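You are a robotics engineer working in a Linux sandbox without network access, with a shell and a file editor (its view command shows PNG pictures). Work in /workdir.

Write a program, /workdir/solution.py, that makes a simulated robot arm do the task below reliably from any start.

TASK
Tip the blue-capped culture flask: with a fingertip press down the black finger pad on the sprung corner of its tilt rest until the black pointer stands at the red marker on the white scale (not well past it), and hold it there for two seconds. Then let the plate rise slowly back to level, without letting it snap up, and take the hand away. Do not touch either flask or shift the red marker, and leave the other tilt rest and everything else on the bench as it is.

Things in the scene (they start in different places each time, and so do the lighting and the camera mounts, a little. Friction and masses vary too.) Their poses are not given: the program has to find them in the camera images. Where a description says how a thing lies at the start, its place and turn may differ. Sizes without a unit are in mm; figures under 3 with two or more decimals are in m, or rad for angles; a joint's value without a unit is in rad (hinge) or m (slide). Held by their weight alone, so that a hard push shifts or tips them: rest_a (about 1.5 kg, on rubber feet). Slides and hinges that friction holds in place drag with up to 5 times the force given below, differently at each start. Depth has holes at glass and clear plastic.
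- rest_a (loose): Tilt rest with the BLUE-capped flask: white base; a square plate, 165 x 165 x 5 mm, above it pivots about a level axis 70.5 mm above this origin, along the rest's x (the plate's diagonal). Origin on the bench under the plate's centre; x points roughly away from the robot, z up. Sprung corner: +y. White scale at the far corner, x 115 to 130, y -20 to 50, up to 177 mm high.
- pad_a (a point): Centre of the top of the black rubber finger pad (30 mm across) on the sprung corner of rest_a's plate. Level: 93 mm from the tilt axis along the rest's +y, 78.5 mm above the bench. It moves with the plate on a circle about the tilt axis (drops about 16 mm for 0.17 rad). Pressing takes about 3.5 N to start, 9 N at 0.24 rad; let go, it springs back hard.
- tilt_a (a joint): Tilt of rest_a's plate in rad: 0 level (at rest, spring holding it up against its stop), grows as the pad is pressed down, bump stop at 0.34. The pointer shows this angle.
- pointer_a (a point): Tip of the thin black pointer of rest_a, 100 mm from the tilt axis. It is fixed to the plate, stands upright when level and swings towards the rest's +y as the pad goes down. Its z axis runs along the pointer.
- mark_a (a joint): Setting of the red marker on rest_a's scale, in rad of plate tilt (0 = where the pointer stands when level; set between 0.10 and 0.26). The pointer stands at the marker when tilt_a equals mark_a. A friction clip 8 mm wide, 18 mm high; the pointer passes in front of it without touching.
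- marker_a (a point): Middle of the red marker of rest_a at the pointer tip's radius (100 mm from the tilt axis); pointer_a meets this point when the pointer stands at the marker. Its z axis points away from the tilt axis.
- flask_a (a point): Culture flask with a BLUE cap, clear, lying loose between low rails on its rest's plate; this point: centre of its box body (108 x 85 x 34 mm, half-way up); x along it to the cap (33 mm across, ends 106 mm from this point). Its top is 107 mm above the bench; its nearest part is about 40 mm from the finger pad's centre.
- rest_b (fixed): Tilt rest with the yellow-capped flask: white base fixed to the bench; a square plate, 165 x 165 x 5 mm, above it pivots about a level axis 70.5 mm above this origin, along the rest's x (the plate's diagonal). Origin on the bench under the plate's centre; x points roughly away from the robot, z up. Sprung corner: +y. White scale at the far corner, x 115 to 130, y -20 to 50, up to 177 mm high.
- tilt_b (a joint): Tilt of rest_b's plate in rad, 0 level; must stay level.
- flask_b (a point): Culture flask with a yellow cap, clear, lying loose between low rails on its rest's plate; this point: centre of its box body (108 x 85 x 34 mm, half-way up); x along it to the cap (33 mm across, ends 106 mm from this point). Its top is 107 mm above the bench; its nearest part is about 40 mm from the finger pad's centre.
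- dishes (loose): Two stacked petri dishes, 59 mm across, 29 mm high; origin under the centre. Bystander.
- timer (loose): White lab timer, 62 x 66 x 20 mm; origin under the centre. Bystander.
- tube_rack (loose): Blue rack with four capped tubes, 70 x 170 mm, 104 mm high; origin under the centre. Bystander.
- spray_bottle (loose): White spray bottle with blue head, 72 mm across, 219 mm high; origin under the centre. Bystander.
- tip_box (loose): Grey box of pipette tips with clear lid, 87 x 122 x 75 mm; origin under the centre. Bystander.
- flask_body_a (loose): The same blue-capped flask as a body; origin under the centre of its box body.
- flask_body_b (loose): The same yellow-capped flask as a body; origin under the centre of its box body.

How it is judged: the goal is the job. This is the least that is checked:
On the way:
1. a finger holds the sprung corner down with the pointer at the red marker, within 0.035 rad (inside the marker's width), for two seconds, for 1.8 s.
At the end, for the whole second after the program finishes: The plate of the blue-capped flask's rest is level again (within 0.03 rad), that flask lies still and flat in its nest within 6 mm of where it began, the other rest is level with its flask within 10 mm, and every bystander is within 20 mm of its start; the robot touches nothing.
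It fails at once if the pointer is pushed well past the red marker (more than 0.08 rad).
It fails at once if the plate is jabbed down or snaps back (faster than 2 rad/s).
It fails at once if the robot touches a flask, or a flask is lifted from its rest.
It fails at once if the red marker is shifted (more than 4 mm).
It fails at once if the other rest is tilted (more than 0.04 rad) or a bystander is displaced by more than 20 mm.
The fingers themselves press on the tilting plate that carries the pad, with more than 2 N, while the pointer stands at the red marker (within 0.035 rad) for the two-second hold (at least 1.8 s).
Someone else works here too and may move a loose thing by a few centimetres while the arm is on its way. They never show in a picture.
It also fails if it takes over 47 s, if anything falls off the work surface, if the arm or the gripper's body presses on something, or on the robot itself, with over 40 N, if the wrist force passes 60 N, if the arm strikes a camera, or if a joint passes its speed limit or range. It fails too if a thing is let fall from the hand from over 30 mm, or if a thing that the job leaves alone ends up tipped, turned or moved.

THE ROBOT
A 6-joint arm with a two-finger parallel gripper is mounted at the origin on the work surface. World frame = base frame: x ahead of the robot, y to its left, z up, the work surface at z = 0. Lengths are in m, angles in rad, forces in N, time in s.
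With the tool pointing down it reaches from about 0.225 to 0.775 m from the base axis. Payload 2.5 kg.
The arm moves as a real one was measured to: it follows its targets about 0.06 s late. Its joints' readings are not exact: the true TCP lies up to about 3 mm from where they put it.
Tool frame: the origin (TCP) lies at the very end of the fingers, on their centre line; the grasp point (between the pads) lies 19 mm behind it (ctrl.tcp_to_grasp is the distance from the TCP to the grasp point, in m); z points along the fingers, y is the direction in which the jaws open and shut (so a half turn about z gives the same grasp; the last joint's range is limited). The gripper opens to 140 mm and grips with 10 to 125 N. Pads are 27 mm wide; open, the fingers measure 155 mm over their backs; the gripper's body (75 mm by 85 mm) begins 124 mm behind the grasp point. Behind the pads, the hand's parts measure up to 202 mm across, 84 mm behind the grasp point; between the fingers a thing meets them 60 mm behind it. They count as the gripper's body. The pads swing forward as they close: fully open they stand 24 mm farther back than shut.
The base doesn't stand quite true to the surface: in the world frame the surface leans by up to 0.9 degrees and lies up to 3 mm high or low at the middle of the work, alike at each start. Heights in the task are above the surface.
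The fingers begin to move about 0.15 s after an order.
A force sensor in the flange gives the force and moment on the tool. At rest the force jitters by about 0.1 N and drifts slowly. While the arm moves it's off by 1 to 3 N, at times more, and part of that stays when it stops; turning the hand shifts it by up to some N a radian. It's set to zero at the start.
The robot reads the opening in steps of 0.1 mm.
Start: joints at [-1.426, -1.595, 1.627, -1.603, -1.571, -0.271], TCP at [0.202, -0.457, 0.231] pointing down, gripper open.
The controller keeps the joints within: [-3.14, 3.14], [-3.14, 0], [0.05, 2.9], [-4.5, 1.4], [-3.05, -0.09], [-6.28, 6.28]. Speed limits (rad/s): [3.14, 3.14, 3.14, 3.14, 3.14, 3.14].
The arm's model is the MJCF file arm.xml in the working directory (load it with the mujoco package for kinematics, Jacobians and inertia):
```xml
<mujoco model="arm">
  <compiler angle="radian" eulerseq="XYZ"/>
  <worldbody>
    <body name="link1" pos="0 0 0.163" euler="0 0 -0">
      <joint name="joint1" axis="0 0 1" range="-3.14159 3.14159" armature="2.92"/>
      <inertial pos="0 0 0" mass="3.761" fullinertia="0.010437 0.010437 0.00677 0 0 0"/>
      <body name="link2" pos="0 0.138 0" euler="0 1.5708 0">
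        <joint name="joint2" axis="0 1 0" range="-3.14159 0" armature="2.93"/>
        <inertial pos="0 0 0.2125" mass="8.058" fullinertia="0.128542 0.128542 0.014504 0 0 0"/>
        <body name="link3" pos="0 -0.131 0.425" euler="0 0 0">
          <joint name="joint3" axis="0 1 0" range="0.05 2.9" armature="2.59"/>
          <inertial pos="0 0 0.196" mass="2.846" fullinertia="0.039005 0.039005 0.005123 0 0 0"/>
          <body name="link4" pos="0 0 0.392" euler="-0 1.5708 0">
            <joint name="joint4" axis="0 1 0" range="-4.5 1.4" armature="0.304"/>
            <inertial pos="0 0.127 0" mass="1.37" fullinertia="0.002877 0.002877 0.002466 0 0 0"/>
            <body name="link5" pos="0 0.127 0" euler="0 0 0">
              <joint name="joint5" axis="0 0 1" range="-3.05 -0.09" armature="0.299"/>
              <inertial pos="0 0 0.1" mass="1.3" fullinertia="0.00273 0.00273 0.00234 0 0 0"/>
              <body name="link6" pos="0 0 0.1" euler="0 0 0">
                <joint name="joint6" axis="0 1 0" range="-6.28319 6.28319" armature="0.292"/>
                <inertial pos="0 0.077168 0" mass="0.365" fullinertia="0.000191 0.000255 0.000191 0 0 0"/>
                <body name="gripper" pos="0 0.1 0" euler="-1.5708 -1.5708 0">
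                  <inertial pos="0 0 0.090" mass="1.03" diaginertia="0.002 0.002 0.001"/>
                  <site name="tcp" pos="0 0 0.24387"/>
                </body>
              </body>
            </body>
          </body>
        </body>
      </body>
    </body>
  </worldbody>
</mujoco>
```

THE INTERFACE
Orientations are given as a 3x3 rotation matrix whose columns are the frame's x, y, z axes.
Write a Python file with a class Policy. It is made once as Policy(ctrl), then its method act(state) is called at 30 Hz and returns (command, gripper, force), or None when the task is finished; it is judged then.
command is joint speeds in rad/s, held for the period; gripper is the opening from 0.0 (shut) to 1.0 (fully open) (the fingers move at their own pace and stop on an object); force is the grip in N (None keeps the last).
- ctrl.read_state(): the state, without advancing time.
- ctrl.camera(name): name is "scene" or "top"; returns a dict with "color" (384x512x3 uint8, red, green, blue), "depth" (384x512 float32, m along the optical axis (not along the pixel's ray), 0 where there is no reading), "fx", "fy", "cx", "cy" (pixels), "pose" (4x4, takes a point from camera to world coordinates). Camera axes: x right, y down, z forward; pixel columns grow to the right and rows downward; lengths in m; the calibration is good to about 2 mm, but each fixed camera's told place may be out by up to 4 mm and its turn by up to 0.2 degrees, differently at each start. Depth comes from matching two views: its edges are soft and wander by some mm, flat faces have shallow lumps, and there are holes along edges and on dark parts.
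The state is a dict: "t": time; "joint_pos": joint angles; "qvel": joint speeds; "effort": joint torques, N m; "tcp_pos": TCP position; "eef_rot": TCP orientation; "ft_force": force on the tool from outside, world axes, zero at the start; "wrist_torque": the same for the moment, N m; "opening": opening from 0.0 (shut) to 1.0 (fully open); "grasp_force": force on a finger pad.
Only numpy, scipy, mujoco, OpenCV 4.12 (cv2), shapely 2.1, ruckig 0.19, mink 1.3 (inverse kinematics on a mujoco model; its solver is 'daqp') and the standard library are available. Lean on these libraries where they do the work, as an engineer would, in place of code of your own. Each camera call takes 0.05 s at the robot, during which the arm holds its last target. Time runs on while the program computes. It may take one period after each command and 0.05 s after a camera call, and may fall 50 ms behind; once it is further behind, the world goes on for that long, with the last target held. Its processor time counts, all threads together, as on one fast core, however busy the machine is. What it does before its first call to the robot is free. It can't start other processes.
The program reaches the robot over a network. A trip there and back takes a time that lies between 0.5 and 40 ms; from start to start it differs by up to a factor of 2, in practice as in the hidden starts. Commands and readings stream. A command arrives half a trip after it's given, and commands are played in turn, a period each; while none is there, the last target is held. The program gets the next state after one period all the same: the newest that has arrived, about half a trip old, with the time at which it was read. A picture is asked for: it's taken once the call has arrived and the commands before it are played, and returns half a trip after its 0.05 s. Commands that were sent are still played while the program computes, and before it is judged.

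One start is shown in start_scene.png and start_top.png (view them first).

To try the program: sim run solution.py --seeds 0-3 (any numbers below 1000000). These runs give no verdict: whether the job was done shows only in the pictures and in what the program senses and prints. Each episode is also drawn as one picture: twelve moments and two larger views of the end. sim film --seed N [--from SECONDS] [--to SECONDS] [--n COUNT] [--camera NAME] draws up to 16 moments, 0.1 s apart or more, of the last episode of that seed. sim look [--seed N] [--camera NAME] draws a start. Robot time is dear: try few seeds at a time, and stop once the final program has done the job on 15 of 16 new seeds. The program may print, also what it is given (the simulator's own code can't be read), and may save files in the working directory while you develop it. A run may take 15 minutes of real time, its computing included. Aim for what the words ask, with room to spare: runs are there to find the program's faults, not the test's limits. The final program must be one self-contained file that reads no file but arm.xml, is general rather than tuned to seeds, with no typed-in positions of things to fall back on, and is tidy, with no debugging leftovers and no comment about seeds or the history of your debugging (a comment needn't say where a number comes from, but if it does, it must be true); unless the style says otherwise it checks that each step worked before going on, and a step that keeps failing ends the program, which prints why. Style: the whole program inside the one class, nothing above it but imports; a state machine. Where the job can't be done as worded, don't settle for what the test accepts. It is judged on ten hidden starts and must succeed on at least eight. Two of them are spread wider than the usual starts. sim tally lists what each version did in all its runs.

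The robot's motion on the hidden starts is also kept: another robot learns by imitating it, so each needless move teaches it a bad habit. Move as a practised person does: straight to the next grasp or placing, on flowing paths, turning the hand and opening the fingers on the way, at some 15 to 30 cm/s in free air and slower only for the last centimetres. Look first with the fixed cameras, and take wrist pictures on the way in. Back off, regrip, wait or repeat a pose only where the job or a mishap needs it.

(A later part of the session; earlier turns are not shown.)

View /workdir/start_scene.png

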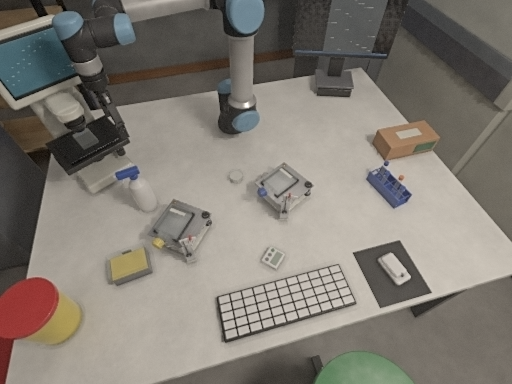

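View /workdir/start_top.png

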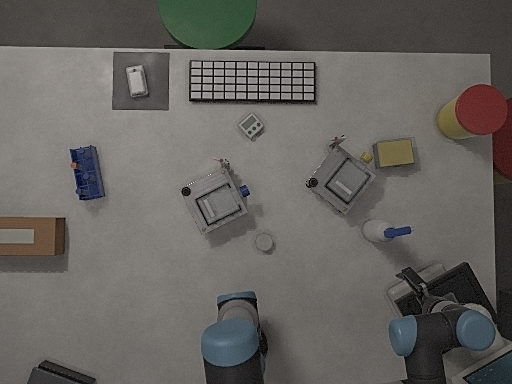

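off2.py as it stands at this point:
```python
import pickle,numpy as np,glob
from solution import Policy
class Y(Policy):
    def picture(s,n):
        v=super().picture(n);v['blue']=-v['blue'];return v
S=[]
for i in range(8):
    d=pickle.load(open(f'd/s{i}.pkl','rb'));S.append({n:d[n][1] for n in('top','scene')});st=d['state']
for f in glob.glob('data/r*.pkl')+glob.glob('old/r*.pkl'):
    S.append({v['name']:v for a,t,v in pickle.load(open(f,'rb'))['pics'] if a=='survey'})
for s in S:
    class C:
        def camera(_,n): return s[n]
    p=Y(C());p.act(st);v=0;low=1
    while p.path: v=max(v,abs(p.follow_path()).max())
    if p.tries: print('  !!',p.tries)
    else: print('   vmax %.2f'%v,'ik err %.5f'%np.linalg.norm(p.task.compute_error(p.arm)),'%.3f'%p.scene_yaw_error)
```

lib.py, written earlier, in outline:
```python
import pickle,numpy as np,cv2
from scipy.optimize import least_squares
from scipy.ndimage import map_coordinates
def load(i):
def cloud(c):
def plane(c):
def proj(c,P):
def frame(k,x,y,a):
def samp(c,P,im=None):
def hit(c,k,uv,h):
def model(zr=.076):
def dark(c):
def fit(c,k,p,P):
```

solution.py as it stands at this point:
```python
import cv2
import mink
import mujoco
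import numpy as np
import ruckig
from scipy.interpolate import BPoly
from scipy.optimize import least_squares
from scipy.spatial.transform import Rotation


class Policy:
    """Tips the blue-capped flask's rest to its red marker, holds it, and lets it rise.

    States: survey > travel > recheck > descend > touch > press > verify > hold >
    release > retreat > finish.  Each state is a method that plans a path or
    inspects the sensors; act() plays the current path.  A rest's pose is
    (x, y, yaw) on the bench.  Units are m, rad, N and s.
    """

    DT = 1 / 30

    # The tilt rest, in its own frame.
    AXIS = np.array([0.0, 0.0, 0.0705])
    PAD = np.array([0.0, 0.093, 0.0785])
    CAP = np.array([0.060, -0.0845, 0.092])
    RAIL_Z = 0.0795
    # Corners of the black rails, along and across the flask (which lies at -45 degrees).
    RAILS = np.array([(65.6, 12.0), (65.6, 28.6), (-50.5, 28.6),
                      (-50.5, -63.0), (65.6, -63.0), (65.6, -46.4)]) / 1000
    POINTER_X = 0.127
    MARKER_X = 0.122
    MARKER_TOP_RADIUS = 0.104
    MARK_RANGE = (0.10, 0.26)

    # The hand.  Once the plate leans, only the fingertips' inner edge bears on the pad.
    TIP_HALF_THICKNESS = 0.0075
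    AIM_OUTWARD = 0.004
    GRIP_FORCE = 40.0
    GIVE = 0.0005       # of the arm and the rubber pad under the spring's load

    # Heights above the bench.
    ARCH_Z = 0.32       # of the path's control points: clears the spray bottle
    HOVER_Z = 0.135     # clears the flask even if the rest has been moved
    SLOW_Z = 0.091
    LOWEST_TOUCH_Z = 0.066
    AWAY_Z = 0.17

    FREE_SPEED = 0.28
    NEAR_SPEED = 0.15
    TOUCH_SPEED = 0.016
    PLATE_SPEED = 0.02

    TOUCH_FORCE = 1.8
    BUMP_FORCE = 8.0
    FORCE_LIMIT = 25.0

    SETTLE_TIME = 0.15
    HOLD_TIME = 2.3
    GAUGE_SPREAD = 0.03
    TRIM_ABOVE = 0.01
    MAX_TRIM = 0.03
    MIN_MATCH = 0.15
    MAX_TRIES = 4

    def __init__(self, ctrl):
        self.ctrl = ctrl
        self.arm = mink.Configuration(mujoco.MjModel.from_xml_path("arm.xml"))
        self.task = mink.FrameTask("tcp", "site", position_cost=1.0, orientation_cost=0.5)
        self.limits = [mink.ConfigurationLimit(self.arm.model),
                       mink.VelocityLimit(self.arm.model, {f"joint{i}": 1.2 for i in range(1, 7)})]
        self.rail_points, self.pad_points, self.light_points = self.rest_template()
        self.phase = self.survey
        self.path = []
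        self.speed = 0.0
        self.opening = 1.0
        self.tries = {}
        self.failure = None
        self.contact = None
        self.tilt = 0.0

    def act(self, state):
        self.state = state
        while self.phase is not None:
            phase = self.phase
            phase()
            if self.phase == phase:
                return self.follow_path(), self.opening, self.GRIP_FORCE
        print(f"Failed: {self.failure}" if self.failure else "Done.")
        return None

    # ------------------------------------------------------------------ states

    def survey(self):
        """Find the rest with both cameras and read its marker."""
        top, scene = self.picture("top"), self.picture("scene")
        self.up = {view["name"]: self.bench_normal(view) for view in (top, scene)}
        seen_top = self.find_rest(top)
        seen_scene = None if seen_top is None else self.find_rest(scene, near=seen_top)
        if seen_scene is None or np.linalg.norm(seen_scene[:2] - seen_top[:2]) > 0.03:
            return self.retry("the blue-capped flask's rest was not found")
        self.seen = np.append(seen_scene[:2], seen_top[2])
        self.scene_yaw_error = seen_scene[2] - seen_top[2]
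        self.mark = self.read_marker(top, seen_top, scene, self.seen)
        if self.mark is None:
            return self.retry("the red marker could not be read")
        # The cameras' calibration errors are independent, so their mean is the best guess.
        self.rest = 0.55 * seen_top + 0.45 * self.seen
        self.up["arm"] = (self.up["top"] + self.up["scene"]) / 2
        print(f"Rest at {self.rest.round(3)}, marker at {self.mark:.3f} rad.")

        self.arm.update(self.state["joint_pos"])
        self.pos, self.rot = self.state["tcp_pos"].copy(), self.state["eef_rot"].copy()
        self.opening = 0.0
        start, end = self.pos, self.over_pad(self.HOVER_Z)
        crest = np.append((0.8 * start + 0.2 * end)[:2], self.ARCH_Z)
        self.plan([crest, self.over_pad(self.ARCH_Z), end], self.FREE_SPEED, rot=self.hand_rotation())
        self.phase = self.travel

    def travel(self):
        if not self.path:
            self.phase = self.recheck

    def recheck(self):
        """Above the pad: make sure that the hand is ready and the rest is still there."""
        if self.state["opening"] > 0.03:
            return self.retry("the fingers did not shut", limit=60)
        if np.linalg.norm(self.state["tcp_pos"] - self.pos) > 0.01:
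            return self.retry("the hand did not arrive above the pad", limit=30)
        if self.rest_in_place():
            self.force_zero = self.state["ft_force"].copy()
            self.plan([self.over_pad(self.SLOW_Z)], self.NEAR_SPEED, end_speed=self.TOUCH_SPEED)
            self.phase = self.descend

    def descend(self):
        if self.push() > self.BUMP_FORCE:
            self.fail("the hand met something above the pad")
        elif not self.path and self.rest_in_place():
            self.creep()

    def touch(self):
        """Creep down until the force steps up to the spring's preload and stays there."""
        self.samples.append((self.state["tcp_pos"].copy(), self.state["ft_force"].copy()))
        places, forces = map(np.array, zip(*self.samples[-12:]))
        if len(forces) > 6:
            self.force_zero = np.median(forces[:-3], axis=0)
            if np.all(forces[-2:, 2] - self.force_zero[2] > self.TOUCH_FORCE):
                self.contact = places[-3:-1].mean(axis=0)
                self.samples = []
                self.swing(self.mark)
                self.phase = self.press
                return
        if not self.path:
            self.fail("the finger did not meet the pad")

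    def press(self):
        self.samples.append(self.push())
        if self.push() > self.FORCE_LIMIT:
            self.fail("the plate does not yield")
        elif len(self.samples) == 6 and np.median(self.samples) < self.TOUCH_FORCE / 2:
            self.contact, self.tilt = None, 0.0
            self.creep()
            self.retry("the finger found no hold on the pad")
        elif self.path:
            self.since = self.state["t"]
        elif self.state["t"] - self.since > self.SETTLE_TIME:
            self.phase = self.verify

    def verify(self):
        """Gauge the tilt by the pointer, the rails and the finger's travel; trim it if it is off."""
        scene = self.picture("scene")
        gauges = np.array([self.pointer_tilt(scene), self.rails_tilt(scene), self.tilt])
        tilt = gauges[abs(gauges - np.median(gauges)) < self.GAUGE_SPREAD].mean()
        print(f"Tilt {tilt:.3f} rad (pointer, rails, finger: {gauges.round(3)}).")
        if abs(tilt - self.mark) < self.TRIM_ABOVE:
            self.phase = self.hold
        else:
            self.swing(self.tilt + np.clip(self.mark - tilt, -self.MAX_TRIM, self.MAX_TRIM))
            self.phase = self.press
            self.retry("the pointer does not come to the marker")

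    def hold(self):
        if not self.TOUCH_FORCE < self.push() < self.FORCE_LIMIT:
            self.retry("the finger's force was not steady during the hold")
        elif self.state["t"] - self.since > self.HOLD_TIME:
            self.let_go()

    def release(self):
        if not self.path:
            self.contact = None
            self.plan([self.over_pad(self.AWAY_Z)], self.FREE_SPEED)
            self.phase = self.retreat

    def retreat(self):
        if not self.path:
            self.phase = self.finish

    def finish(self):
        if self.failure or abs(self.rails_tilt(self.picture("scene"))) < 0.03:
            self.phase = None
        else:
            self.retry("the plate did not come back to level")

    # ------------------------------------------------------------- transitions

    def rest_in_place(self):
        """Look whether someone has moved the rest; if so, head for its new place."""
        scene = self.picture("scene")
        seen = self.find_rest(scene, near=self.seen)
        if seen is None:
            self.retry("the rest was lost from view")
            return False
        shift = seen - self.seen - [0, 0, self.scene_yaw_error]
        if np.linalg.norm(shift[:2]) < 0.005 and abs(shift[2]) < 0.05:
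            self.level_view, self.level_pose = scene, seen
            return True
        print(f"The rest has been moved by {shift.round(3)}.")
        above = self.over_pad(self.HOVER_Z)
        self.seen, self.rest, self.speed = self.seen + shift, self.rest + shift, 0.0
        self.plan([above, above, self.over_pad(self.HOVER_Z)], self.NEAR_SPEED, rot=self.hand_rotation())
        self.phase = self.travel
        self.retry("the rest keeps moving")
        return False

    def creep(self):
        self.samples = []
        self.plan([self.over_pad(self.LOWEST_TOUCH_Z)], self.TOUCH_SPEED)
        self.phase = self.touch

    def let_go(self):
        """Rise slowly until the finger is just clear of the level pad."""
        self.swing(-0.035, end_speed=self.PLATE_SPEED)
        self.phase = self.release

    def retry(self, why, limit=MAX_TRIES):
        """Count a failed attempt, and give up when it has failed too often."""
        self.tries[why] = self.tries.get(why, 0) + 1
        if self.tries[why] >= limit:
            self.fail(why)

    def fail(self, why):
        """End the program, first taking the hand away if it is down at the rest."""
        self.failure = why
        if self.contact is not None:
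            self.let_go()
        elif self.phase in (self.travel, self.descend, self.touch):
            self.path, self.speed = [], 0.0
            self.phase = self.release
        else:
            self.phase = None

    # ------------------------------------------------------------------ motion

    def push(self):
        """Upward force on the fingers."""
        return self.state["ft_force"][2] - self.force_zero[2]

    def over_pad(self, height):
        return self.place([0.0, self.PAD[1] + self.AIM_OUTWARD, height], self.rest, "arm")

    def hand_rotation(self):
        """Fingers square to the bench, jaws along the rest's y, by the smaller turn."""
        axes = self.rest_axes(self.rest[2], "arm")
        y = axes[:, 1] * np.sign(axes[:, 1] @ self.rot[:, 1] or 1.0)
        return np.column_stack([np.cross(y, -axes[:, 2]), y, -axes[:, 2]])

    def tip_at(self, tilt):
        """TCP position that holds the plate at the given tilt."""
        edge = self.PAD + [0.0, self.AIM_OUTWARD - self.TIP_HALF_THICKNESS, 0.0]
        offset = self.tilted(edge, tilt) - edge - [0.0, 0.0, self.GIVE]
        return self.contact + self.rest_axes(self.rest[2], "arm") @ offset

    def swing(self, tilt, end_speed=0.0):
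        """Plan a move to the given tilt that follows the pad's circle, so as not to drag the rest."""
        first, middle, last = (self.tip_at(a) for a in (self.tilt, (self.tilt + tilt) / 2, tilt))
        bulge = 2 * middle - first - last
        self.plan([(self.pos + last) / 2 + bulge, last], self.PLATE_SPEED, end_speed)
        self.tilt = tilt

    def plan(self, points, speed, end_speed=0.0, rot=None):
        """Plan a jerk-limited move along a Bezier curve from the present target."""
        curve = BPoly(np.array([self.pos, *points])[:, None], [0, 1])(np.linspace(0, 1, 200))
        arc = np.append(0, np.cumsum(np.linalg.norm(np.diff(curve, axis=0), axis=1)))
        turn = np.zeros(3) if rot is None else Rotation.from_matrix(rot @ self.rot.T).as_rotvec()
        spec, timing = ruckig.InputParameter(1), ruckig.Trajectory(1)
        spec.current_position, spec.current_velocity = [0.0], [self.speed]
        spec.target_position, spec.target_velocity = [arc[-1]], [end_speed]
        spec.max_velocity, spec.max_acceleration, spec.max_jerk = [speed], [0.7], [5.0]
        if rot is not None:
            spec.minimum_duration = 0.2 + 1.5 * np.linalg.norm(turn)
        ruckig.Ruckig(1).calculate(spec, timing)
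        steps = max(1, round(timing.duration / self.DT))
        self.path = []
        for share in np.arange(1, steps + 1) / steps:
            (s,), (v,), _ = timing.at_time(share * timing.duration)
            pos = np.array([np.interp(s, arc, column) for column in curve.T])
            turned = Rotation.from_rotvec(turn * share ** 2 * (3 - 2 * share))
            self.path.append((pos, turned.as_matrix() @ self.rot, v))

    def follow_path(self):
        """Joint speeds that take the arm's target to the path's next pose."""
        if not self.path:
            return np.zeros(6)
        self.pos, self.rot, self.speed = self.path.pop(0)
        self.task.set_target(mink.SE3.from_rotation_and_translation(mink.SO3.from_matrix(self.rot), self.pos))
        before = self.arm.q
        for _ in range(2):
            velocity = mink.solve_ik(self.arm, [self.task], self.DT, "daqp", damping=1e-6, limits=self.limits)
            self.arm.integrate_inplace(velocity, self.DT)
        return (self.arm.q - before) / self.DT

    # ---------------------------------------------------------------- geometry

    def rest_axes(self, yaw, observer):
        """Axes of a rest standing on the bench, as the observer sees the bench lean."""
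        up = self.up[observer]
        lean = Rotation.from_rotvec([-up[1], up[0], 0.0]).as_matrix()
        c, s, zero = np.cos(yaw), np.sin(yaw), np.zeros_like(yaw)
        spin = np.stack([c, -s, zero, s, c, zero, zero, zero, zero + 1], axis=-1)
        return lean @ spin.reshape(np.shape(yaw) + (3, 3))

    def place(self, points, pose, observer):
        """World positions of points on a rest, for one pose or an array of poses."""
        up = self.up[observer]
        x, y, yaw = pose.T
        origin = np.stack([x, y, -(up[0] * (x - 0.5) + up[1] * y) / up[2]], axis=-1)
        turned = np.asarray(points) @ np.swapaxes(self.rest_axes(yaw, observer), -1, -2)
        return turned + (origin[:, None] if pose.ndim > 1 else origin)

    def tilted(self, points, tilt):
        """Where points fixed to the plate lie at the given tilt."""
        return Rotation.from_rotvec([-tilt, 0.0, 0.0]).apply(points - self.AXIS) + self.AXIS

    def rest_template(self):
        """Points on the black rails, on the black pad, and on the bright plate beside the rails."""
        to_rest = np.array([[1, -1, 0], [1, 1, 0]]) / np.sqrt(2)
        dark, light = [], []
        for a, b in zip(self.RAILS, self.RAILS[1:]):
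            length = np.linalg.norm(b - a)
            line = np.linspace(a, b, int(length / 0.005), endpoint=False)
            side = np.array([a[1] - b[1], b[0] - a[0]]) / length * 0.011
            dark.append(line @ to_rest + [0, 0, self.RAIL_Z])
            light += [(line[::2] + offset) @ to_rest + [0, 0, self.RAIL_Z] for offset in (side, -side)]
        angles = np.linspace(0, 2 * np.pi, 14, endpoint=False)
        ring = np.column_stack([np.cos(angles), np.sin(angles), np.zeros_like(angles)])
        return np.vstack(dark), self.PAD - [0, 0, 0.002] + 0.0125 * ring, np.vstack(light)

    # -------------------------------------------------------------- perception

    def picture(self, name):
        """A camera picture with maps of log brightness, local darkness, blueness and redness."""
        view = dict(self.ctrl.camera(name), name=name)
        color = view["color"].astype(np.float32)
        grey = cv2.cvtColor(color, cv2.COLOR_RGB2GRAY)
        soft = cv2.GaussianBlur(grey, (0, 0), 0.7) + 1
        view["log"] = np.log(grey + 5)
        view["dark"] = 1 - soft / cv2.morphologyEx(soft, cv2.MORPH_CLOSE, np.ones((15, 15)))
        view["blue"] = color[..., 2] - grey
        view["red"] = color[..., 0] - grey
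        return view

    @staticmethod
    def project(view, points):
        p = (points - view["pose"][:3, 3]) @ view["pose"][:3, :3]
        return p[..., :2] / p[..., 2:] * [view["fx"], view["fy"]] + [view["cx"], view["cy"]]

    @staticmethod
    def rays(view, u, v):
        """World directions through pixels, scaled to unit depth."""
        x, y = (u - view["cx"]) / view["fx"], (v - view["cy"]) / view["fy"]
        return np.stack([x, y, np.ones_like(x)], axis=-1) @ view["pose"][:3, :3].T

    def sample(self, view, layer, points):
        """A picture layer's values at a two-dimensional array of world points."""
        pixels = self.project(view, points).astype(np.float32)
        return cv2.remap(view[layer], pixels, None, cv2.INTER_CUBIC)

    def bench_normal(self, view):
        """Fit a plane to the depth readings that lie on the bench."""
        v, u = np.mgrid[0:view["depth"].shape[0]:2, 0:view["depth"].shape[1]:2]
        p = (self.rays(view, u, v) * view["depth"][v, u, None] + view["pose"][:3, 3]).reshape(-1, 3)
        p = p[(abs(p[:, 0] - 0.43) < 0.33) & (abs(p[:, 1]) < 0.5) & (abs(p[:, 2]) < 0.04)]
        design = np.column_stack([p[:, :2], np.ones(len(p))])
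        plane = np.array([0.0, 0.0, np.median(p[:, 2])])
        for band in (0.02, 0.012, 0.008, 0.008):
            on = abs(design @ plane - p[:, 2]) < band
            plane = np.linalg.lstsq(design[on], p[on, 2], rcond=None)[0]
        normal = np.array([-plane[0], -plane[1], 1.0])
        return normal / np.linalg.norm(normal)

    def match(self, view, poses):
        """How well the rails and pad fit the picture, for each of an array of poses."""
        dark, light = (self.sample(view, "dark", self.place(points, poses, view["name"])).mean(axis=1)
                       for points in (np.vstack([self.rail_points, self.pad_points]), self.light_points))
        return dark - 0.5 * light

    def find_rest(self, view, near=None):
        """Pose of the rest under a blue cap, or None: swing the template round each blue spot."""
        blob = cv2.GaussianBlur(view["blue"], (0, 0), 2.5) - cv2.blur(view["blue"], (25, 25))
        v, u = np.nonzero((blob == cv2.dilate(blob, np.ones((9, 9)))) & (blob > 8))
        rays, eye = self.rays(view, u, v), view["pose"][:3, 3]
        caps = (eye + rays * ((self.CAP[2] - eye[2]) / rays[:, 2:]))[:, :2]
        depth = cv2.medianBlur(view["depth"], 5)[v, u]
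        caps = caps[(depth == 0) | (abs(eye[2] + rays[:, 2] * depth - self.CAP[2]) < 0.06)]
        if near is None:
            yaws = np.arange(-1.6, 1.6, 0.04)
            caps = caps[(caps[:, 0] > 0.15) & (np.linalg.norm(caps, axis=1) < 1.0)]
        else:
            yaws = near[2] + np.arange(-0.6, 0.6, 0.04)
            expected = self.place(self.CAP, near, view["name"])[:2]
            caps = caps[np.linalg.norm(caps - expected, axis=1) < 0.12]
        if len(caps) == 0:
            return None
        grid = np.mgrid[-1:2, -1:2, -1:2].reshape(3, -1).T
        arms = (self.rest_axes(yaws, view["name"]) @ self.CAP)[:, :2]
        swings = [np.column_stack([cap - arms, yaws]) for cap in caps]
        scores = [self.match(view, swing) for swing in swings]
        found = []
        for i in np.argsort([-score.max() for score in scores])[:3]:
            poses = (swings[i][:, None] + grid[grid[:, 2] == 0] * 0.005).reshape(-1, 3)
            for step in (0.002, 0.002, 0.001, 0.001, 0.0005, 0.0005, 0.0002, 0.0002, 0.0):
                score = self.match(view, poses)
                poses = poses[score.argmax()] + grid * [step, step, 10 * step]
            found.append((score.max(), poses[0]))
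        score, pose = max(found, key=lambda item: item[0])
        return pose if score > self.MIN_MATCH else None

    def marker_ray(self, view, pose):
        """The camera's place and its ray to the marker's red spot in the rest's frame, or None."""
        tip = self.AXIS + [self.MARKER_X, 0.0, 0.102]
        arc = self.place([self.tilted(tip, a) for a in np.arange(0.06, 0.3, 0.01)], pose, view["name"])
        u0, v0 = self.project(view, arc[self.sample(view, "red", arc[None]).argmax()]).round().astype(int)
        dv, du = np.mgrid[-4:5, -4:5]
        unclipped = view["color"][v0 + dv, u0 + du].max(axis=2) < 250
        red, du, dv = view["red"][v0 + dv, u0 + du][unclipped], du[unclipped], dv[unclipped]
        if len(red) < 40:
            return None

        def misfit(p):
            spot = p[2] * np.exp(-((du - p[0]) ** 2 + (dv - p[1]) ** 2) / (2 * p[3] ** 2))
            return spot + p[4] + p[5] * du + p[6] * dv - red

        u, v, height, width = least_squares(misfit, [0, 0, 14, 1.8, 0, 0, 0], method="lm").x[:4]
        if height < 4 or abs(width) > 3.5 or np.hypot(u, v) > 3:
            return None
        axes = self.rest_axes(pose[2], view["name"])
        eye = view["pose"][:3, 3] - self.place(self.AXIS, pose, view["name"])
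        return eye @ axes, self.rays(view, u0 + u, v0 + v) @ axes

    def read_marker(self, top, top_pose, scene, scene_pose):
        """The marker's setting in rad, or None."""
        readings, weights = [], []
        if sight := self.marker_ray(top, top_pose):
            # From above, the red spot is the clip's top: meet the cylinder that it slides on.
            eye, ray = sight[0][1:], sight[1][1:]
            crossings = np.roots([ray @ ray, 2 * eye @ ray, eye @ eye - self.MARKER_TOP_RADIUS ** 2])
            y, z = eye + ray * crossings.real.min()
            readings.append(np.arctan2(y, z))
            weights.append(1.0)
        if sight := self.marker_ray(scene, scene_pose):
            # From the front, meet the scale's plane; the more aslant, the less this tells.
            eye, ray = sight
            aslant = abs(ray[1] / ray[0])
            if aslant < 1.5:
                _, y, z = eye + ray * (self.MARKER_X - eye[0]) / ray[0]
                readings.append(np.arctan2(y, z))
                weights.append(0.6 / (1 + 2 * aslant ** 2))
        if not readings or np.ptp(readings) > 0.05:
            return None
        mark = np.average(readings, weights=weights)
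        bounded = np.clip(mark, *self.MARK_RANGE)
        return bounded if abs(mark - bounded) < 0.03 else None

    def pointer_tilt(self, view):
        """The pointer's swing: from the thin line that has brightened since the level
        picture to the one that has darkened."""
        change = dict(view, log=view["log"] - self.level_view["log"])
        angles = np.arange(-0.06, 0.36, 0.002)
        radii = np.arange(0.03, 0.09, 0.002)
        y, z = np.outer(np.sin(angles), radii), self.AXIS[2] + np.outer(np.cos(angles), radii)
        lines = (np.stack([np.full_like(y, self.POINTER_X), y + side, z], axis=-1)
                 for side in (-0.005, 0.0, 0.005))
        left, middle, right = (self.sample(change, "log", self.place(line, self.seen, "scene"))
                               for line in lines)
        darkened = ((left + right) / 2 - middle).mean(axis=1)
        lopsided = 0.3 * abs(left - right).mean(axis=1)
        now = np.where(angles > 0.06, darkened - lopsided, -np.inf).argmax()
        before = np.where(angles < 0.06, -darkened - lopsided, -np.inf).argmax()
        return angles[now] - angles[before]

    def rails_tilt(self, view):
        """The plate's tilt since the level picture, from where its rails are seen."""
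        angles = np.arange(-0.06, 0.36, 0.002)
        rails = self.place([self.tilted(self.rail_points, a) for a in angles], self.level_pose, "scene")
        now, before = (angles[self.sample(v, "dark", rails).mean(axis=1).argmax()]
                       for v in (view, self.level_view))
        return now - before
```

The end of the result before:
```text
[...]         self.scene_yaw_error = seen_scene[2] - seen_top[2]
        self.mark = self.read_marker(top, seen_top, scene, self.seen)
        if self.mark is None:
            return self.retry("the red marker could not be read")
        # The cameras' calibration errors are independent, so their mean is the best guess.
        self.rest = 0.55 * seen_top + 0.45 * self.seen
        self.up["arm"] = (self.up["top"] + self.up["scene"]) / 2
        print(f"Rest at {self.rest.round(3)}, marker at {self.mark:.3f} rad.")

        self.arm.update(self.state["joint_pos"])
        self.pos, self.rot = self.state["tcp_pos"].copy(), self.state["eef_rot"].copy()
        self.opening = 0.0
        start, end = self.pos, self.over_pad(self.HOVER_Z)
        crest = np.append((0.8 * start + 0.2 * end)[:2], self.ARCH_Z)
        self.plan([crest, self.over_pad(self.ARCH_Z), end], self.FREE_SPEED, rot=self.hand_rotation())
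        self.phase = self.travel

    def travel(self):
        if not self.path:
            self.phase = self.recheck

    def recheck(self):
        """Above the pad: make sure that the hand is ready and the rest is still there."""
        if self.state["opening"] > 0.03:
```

```bash
cd /workdir; python - <<'E'
s=open('solution.py').read()
def rep(a,b):
    global s
    assert s.count(a)==1,a
    s=s.replace(a,b)
rep('''by the smaller turn."""
        axes = self.rest_axes(self.rest[2], "arm")
        y = axes[:, 1] * np.sign(axes[:, 1] @ self.rot[:, 1] or 1.0)
''','''turning with the base's swing."""
        axes = self.rest_axes(self.rest[2], "arm")
        swing = np.arctan2(self.rest[1], self.rest[0]) - np.arctan2(self.pos[1], self.pos[0])
        carried = Rotation.from_rotvec([0.0, 0.0, swing / 2]).apply(self.rot[:, 1])
        y = axes[:, 1] if axes[:, 1] @ carried > 0 else -axes[:, 1]
''')
rep("so their mean is the best guess.","so a blend beats either.")
open('solution.py','w').write(s)
E
python off2.py | grep -o 'vmax [0-9.]*\|!!.*' | sort | tail -2; sim run solution.py --seeds 100-107 | grep -v 'printed'; sim film --seed 100 --from 6.5 --to 6.6 --n 1 --camera scene
```

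```text
vmax 0.82
vmax 0.82
seed 100: ran (12.04 s)
  peaks (forces smoothed over 0.04 s; joint_speed as a share of its limit): {'wrist_N': 9.02, 'joint_speed': 0.26}
    Rest at [ 0.486  0.266 -0.407], marker at 0.182 rad.
    Tilt 0.179 rad (pointer, rails, finger: [0.166 0.188 0.182]).
    Done.
seed 101: ran (10.38 s)
  peaks (forces smoothed over 0.04 s; joint_speed as a share of its limit): {'wrist_N': 8.94, 'joint_speed': 0.21}
    Rest at [ 0.413 -0.254  0.087], marker at 0.183 rad.
    Tilt 0.187 rad (pointer, rails, finger: [0.198 0.18  0.183]).
    Done.
seed 102: ran (12.88 s)
  peaks (forces smoothed over 0.04 s; joint_speed as a share of its limit): {'wrist_N': 9.89, 'joint_speed': 0.26}
    Rest at [ 0.514  0.312 -0.182], marker at 0.246 rad.
    Tilt 0.245 rad (pointer, rails, finger: [0.254 0.234 0.246]).
    Done.
seed 103: ran (10.01 s)
  peaks (forces smoothed over 0.04 s; joint_speed as a share of its limit): {'wrist_N': 7.07, 'joint_speed': 0.17}
    Rest at [ 0.495 -0.329  0.328], marker at 0.120 rad.
    Tilt 0.116 rad (pointer, rails, finger: [0.122 0.106 0.12 ]).
    Done.
seed 104: ran (11.88 s)
  peaks (forces smoothed over 0.04 s; joint_speed as a share of its limit): {'wrist_N': 8.18, 'joint_speed': 0.24}
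    Rest at [ 0.55   0.246 -0.335], marker at 0.163 rad.
    Tilt 0.158 rad (pointer, rails, finger: [0.168 0.144 0.163]).
    Done.
seed 105: ran (11.92 s)
  peaks (forces smoothed over 0.04 s; joint_speed as a share of its limit): {'wrist_N': 8.73, 'joint_speed': 0.27}
    Rest at [0.475 0.197 0.003], marker at 0.189 rad.
    Tilt 0.183 rad (pointer, rails, finger: [0.194 0.166 0.189]).
    Done.
seed 106: ran (10.11 s)
  peaks (forces smoothed over 0.04 s; joint_speed as a share of its limit): {'wrist_N': 7.45, 'joint_speed': 0.19}
    Rest at [ 0.564 -0.255 -0.033], marker at 0.115 rad.
    Tilt 0.114 rad (pointer, rails, finger: [0.126 0.1   0.115]).
    Done.
seed 107: ran (12.77 s)
  peaks (forces smoothed over 0.04 s; joint_speed as a share of its limit): {'wrist_N': 11.26, 'joint_speed': 0.27}
    Rest at [0.499 0.234 0.217], marker at 0.234 rad.
    Tilt 0.221 rad (pointer, rails, finger: [0.204 0.226 0.234]).
    Tilt 0.235 rad (pointer, rails, finger: [0.222 0.238 0.246]).
    Done.
seed 100 drawn, picture: /workdir/pics/film_32_100.png
seed 101 drawn, picture: /workdir/pics/film_32_101.png
seed 102 drawn, picture: /workdir/pics/film_32_102.png
seed 103 drawn, picture: /workdir/pics/film_32_103.png
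seed 104 drawn, picture: /workdir/pics/film_32_104.png
seed 105 drawn, picture: /workdir/pics/film_32_105.png
seed 106 drawn, picture: /workdir/pics/film_32_106.png
seed 107 drawn, picture: /workdir/pics/film_32_107.png
8 run
picture: /workdir/pics/part_0_100.png
```

```bash
cd /workdir; sim run solution.py --seeds 108-115 | grep -v 'printed\|drawn'; python -c "
import cv2;print(cv2.imread('pics/part_0_100.png').shape)"
```

View /workdir/pics/part_0_100.png

View /workdir/pics/film_32_103.png

```text
seed 108: ran (11.15 s)
  peaks (forces smoothed over 0.04 s; joint_speed as a share of its limit): {'wrist_N': 7.63, 'joint_speed': 0.23}
    Rest at [ 0.563  0.114 -0.132], marker at 0.128 rad.
    Tilt 0.125 rad (pointer, rails, finger: [0.136 0.11  0.128]).
    Done.
seed 109: ran (11.22 s)
  peaks (forces smoothed over 0.04 s; joint_speed as a share of its limit): {'wrist_N': 10.14, 'joint_speed': 0.2}
    Rest at [ 0.536 -0.155 -0.149], marker at 0.217 rad.
    Tilt 0.222 rad (pointer, rails, finger: [0.224 0.224 0.217]).
    Done.
seed 110: ran (10.75 s)
  peaks (forces smoothed over 0.04 s; joint_speed as a share of its limit): {'wrist_N': 9.4, 'joint_speed': 0.19}
    Rest at [ 0.54  -0.257  0.005], marker at 0.194 rad.
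    Tilt 0.187 rad (pointer, rails, finger: [0.19  0.178 0.194]).
    Done.
seed 111: ran (12.02 s)
  peaks (forces smoothed over 0.04 s; joint_speed as a share of its limit): {'wrist_N': 10.8, 'joint_speed': 0.22}
    Rest at [0.581 0.067 0.143], marker at 0.236 rad.
    Tilt 0.228 rad (pointer, rails, finger: [0.236 0.212 0.236]).
    Done.
seed 112: ran (12.53 s)
  peaks (forces smoothed over 0.04 s; joint_speed as a share of its limit): {'wrist_N': 8.95, 'joint_speed': 0.24}
    Rest at [ 0.547  0.245 -0.433], marker at 0.182 rad.
    Tilt 0.171 rad (pointer, rails, finger: [0.174 0.156 0.182]).
    Tilt 0.191 rad (pointer, rails, finger: [0.188 0.156 0.193]).
    Done.
seed 113: ran (11.91 s)
  peaks (forces smoothed over 0.04 s; joint_speed as a share of its limit): {'wrist_N': 9.29, 'joint_speed': 0.31}
    Rest at [0.395 0.215 0.1  ], marker at 0.199 rad.
    Tilt 0.190 rad (pointer, rails, finger: [0.196 0.176 0.199]).
    Done.
seed 114: ran (11.41 s)
  peaks (forces smoothed over 0.04 s; joint_speed as a share of its limit): {'wrist_N': 11.02, 'joint_speed': 0.19}
    Rest at [ 0.553 -0.214  0.183], marker at 0.260 rad.
    Tilt 0.266 rad (pointer, rails, finger: [0.264 0.274 0.26 ]).
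    Done.
seed 115: ran (11.07 s)
  peaks (forces smoothed over 0.04 s; joint_speed as a share of its limit): {'wrist_N': 9.87, 'joint_speed': 0.2}
    Rest at [ 0.556 -0.188  0.281], marker at 0.217 rad.
    Tilt 0.208 rad (pointer, rails, finger: [0.214 0.192 0.217]).
    Done.
8 run
(450, 1200, 3)
```

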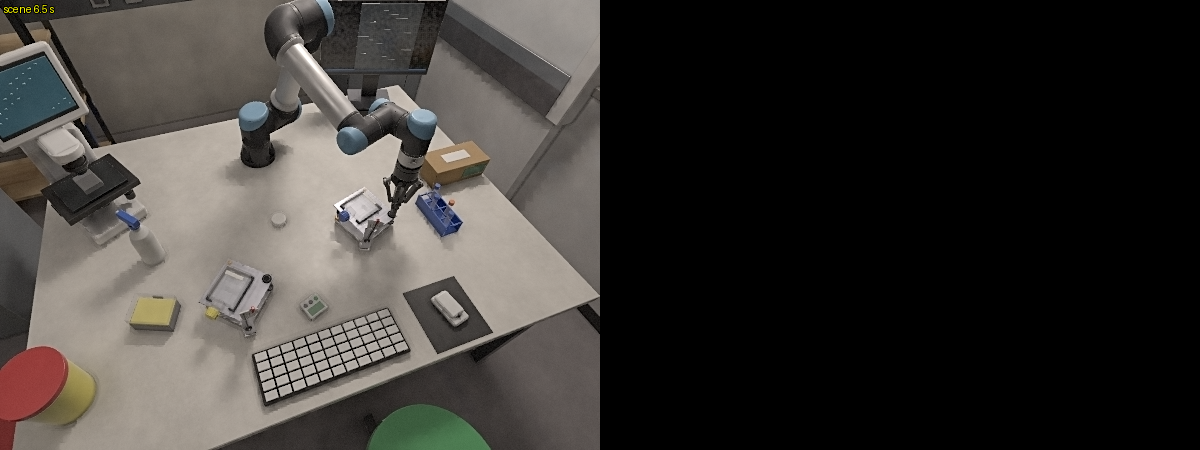

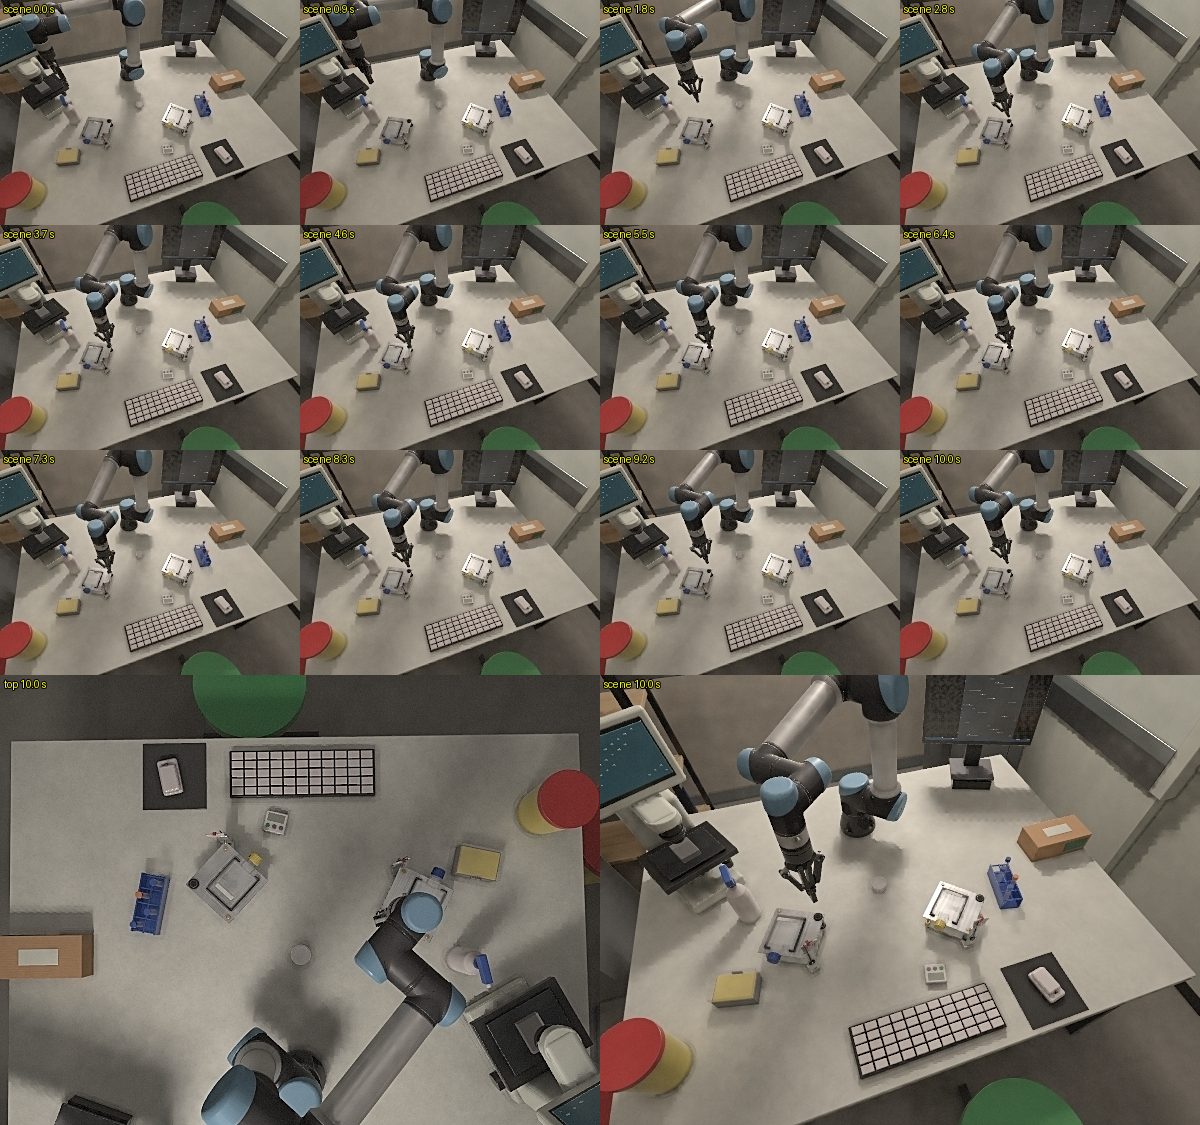

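```bash
cd /workdir; cat > chk.py <<'E'
import subprocess,cv2,numpy as np,pickle,re
from lib import proj,load
T=[12.04,10.38,12.88,10.01,11.88,11.92,10.11,12.77,11.15,11.22,10.75,12.02,12.53,11.91,11.41,11.07]
XY=[(.486,.266),(.413,-.254),(.514,.312),(.495,-.329),(.55,.246),(.475,.197),(.564,-.255),(.499,.234),(.563,.114),(.536,-.155),(.54,-.257),(.581,.067),(.547,.245),(.395,.215),(.553,-.214),(.556,-.188)]
c=load(0)['scene'];A=[];B=[]
def fr(s,t):
    o=subprocess.run(f'sim film --seed {s} --from {t:.1f} --to {t+.1:.1f} --n 1 --camera scene',shell=True,capture_output=True,text=True).stdout
    return cv2.imread(re.search(r'/workdir\S+png',o)[0])[:,:600]
for i,(t,p) in enumerate(zip(T,XY)):
    a,h,e=fr(100+i,0),fr(100+i,t-4.2),fr(100+i,t-.3)
    u,v=(proj(c,np.array([p[0]+.05,p[1],.1]))*600/512).astype(int)
    z=cv2.resize(h[v-50:v+50,u-50:u+50],(450,450),interpolation=cv2.INTER_CUBIC);z=cv2.convertScaleAbs(z,alpha=1.25);cv2.putText(z,str(100+i),(5,25),0,.8,(0,255,255),2);A.append(z)
    g=lambda x:cv2.cvtColor(x,6)[120:380,60:520];B.append(np.dstack([g(a),g(e),g(e)]))
for n,L in(('A',A),('B',B)): cv2.imwrite(f'pics/{n}.png',np.vstack([np.hstack(L[j:j+4]) for j in range(0,16,4)]))
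E
python chk.py; sim tally
```

View /workdir/pics/A.png

View /workdir/pics/B.png

```text
version 1, grab.py: 8 runs, on seeds 0-7; peak wrist force 0 N, highest fall 0 mm, largest shift of a thing to be left alone 0 mm
version 2, dev.py: 3 runs, on seeds 1-3; peak wrist force 11 N, highest fall 0 mm, largest shift of a thing to be left alone 2 mm
version 3, dev.py: 6 runs, on seeds 0,6,8-11; peak wrist force 10 N, highest fall 0 mm, largest shift of a thing to be left alone 2 mm
version 4, devA.py: 2 runs, on seeds 12-13; peak wrist force 8 N, highest fall 0 mm, largest shift of a thing to be left alone 0 mm
version 5, devB.py: 1 runs, on seeds 14; peak wrist force 8 N, highest fall 0 mm, largest shift of a thing to be left alone 0 mm
version 6, dev.py: 4 runs, on seeds 10,15-17; peak wrist force 11 N, highest fall 0 mm, largest shift of a thing to be left alone 1 mm
version 7, solution.py as it stands: 16 runs, on seeds 100-115; peak wrist force 11 N, highest fall 0 mm, largest shift of a thing to be left alone 2 mm
```

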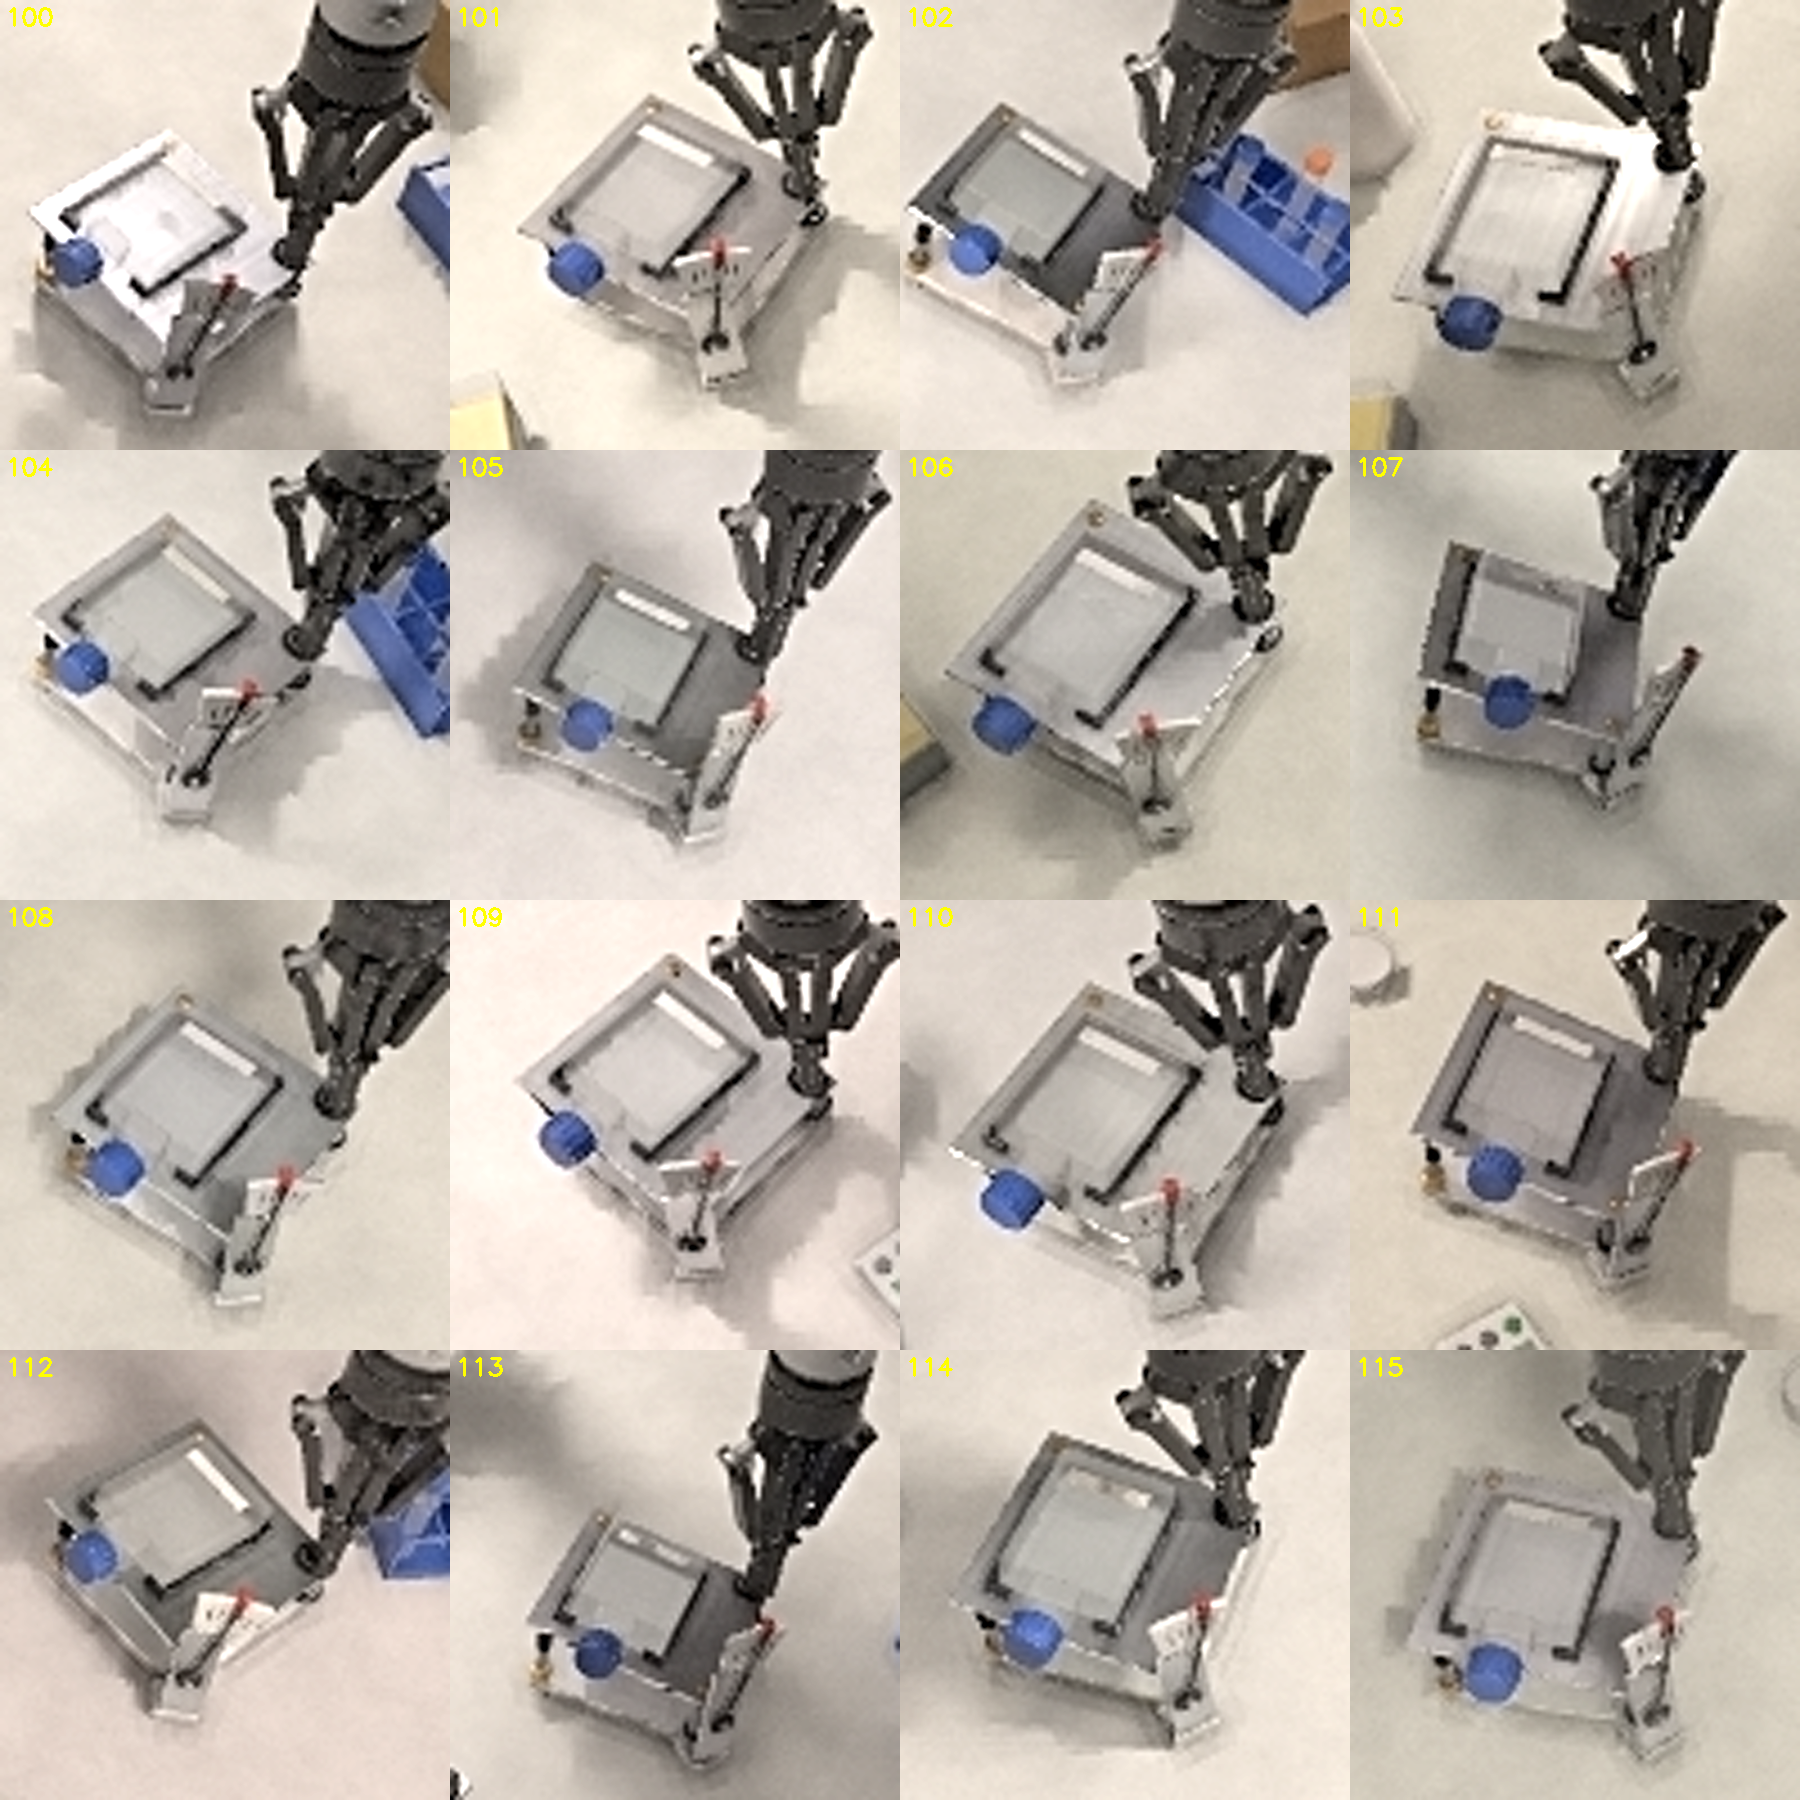

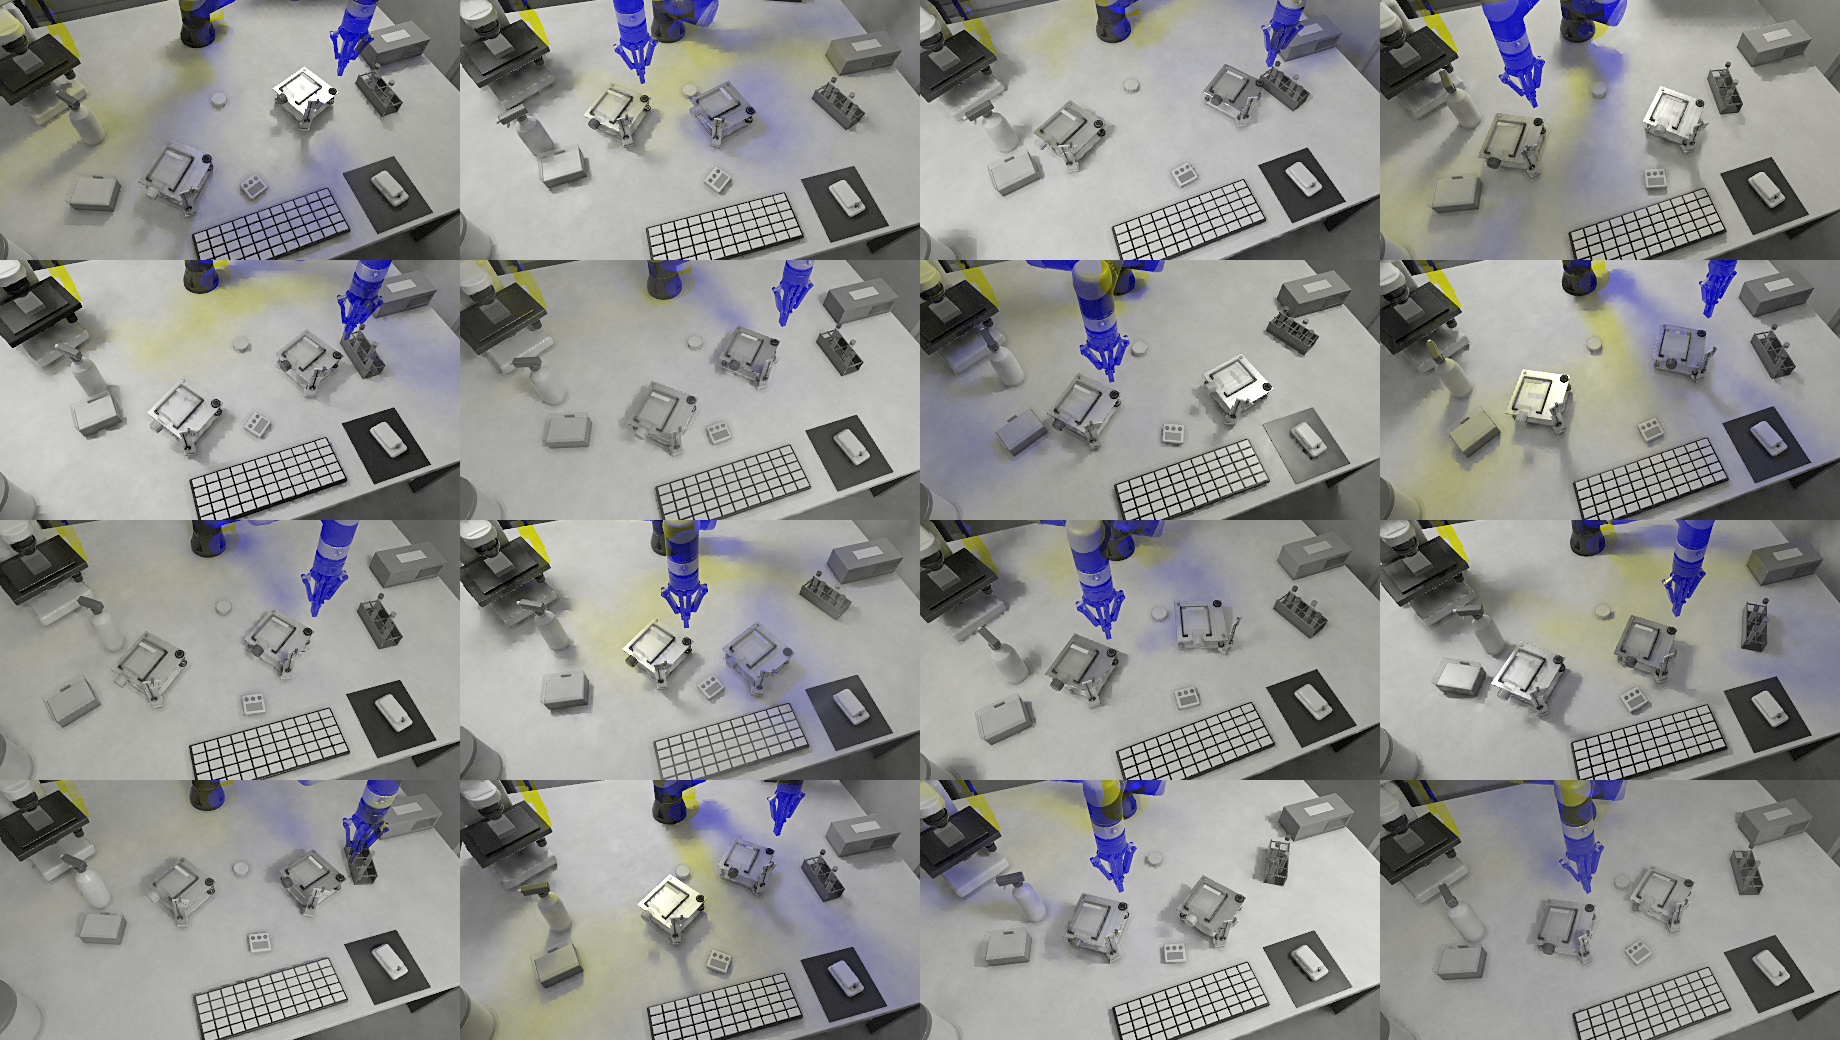

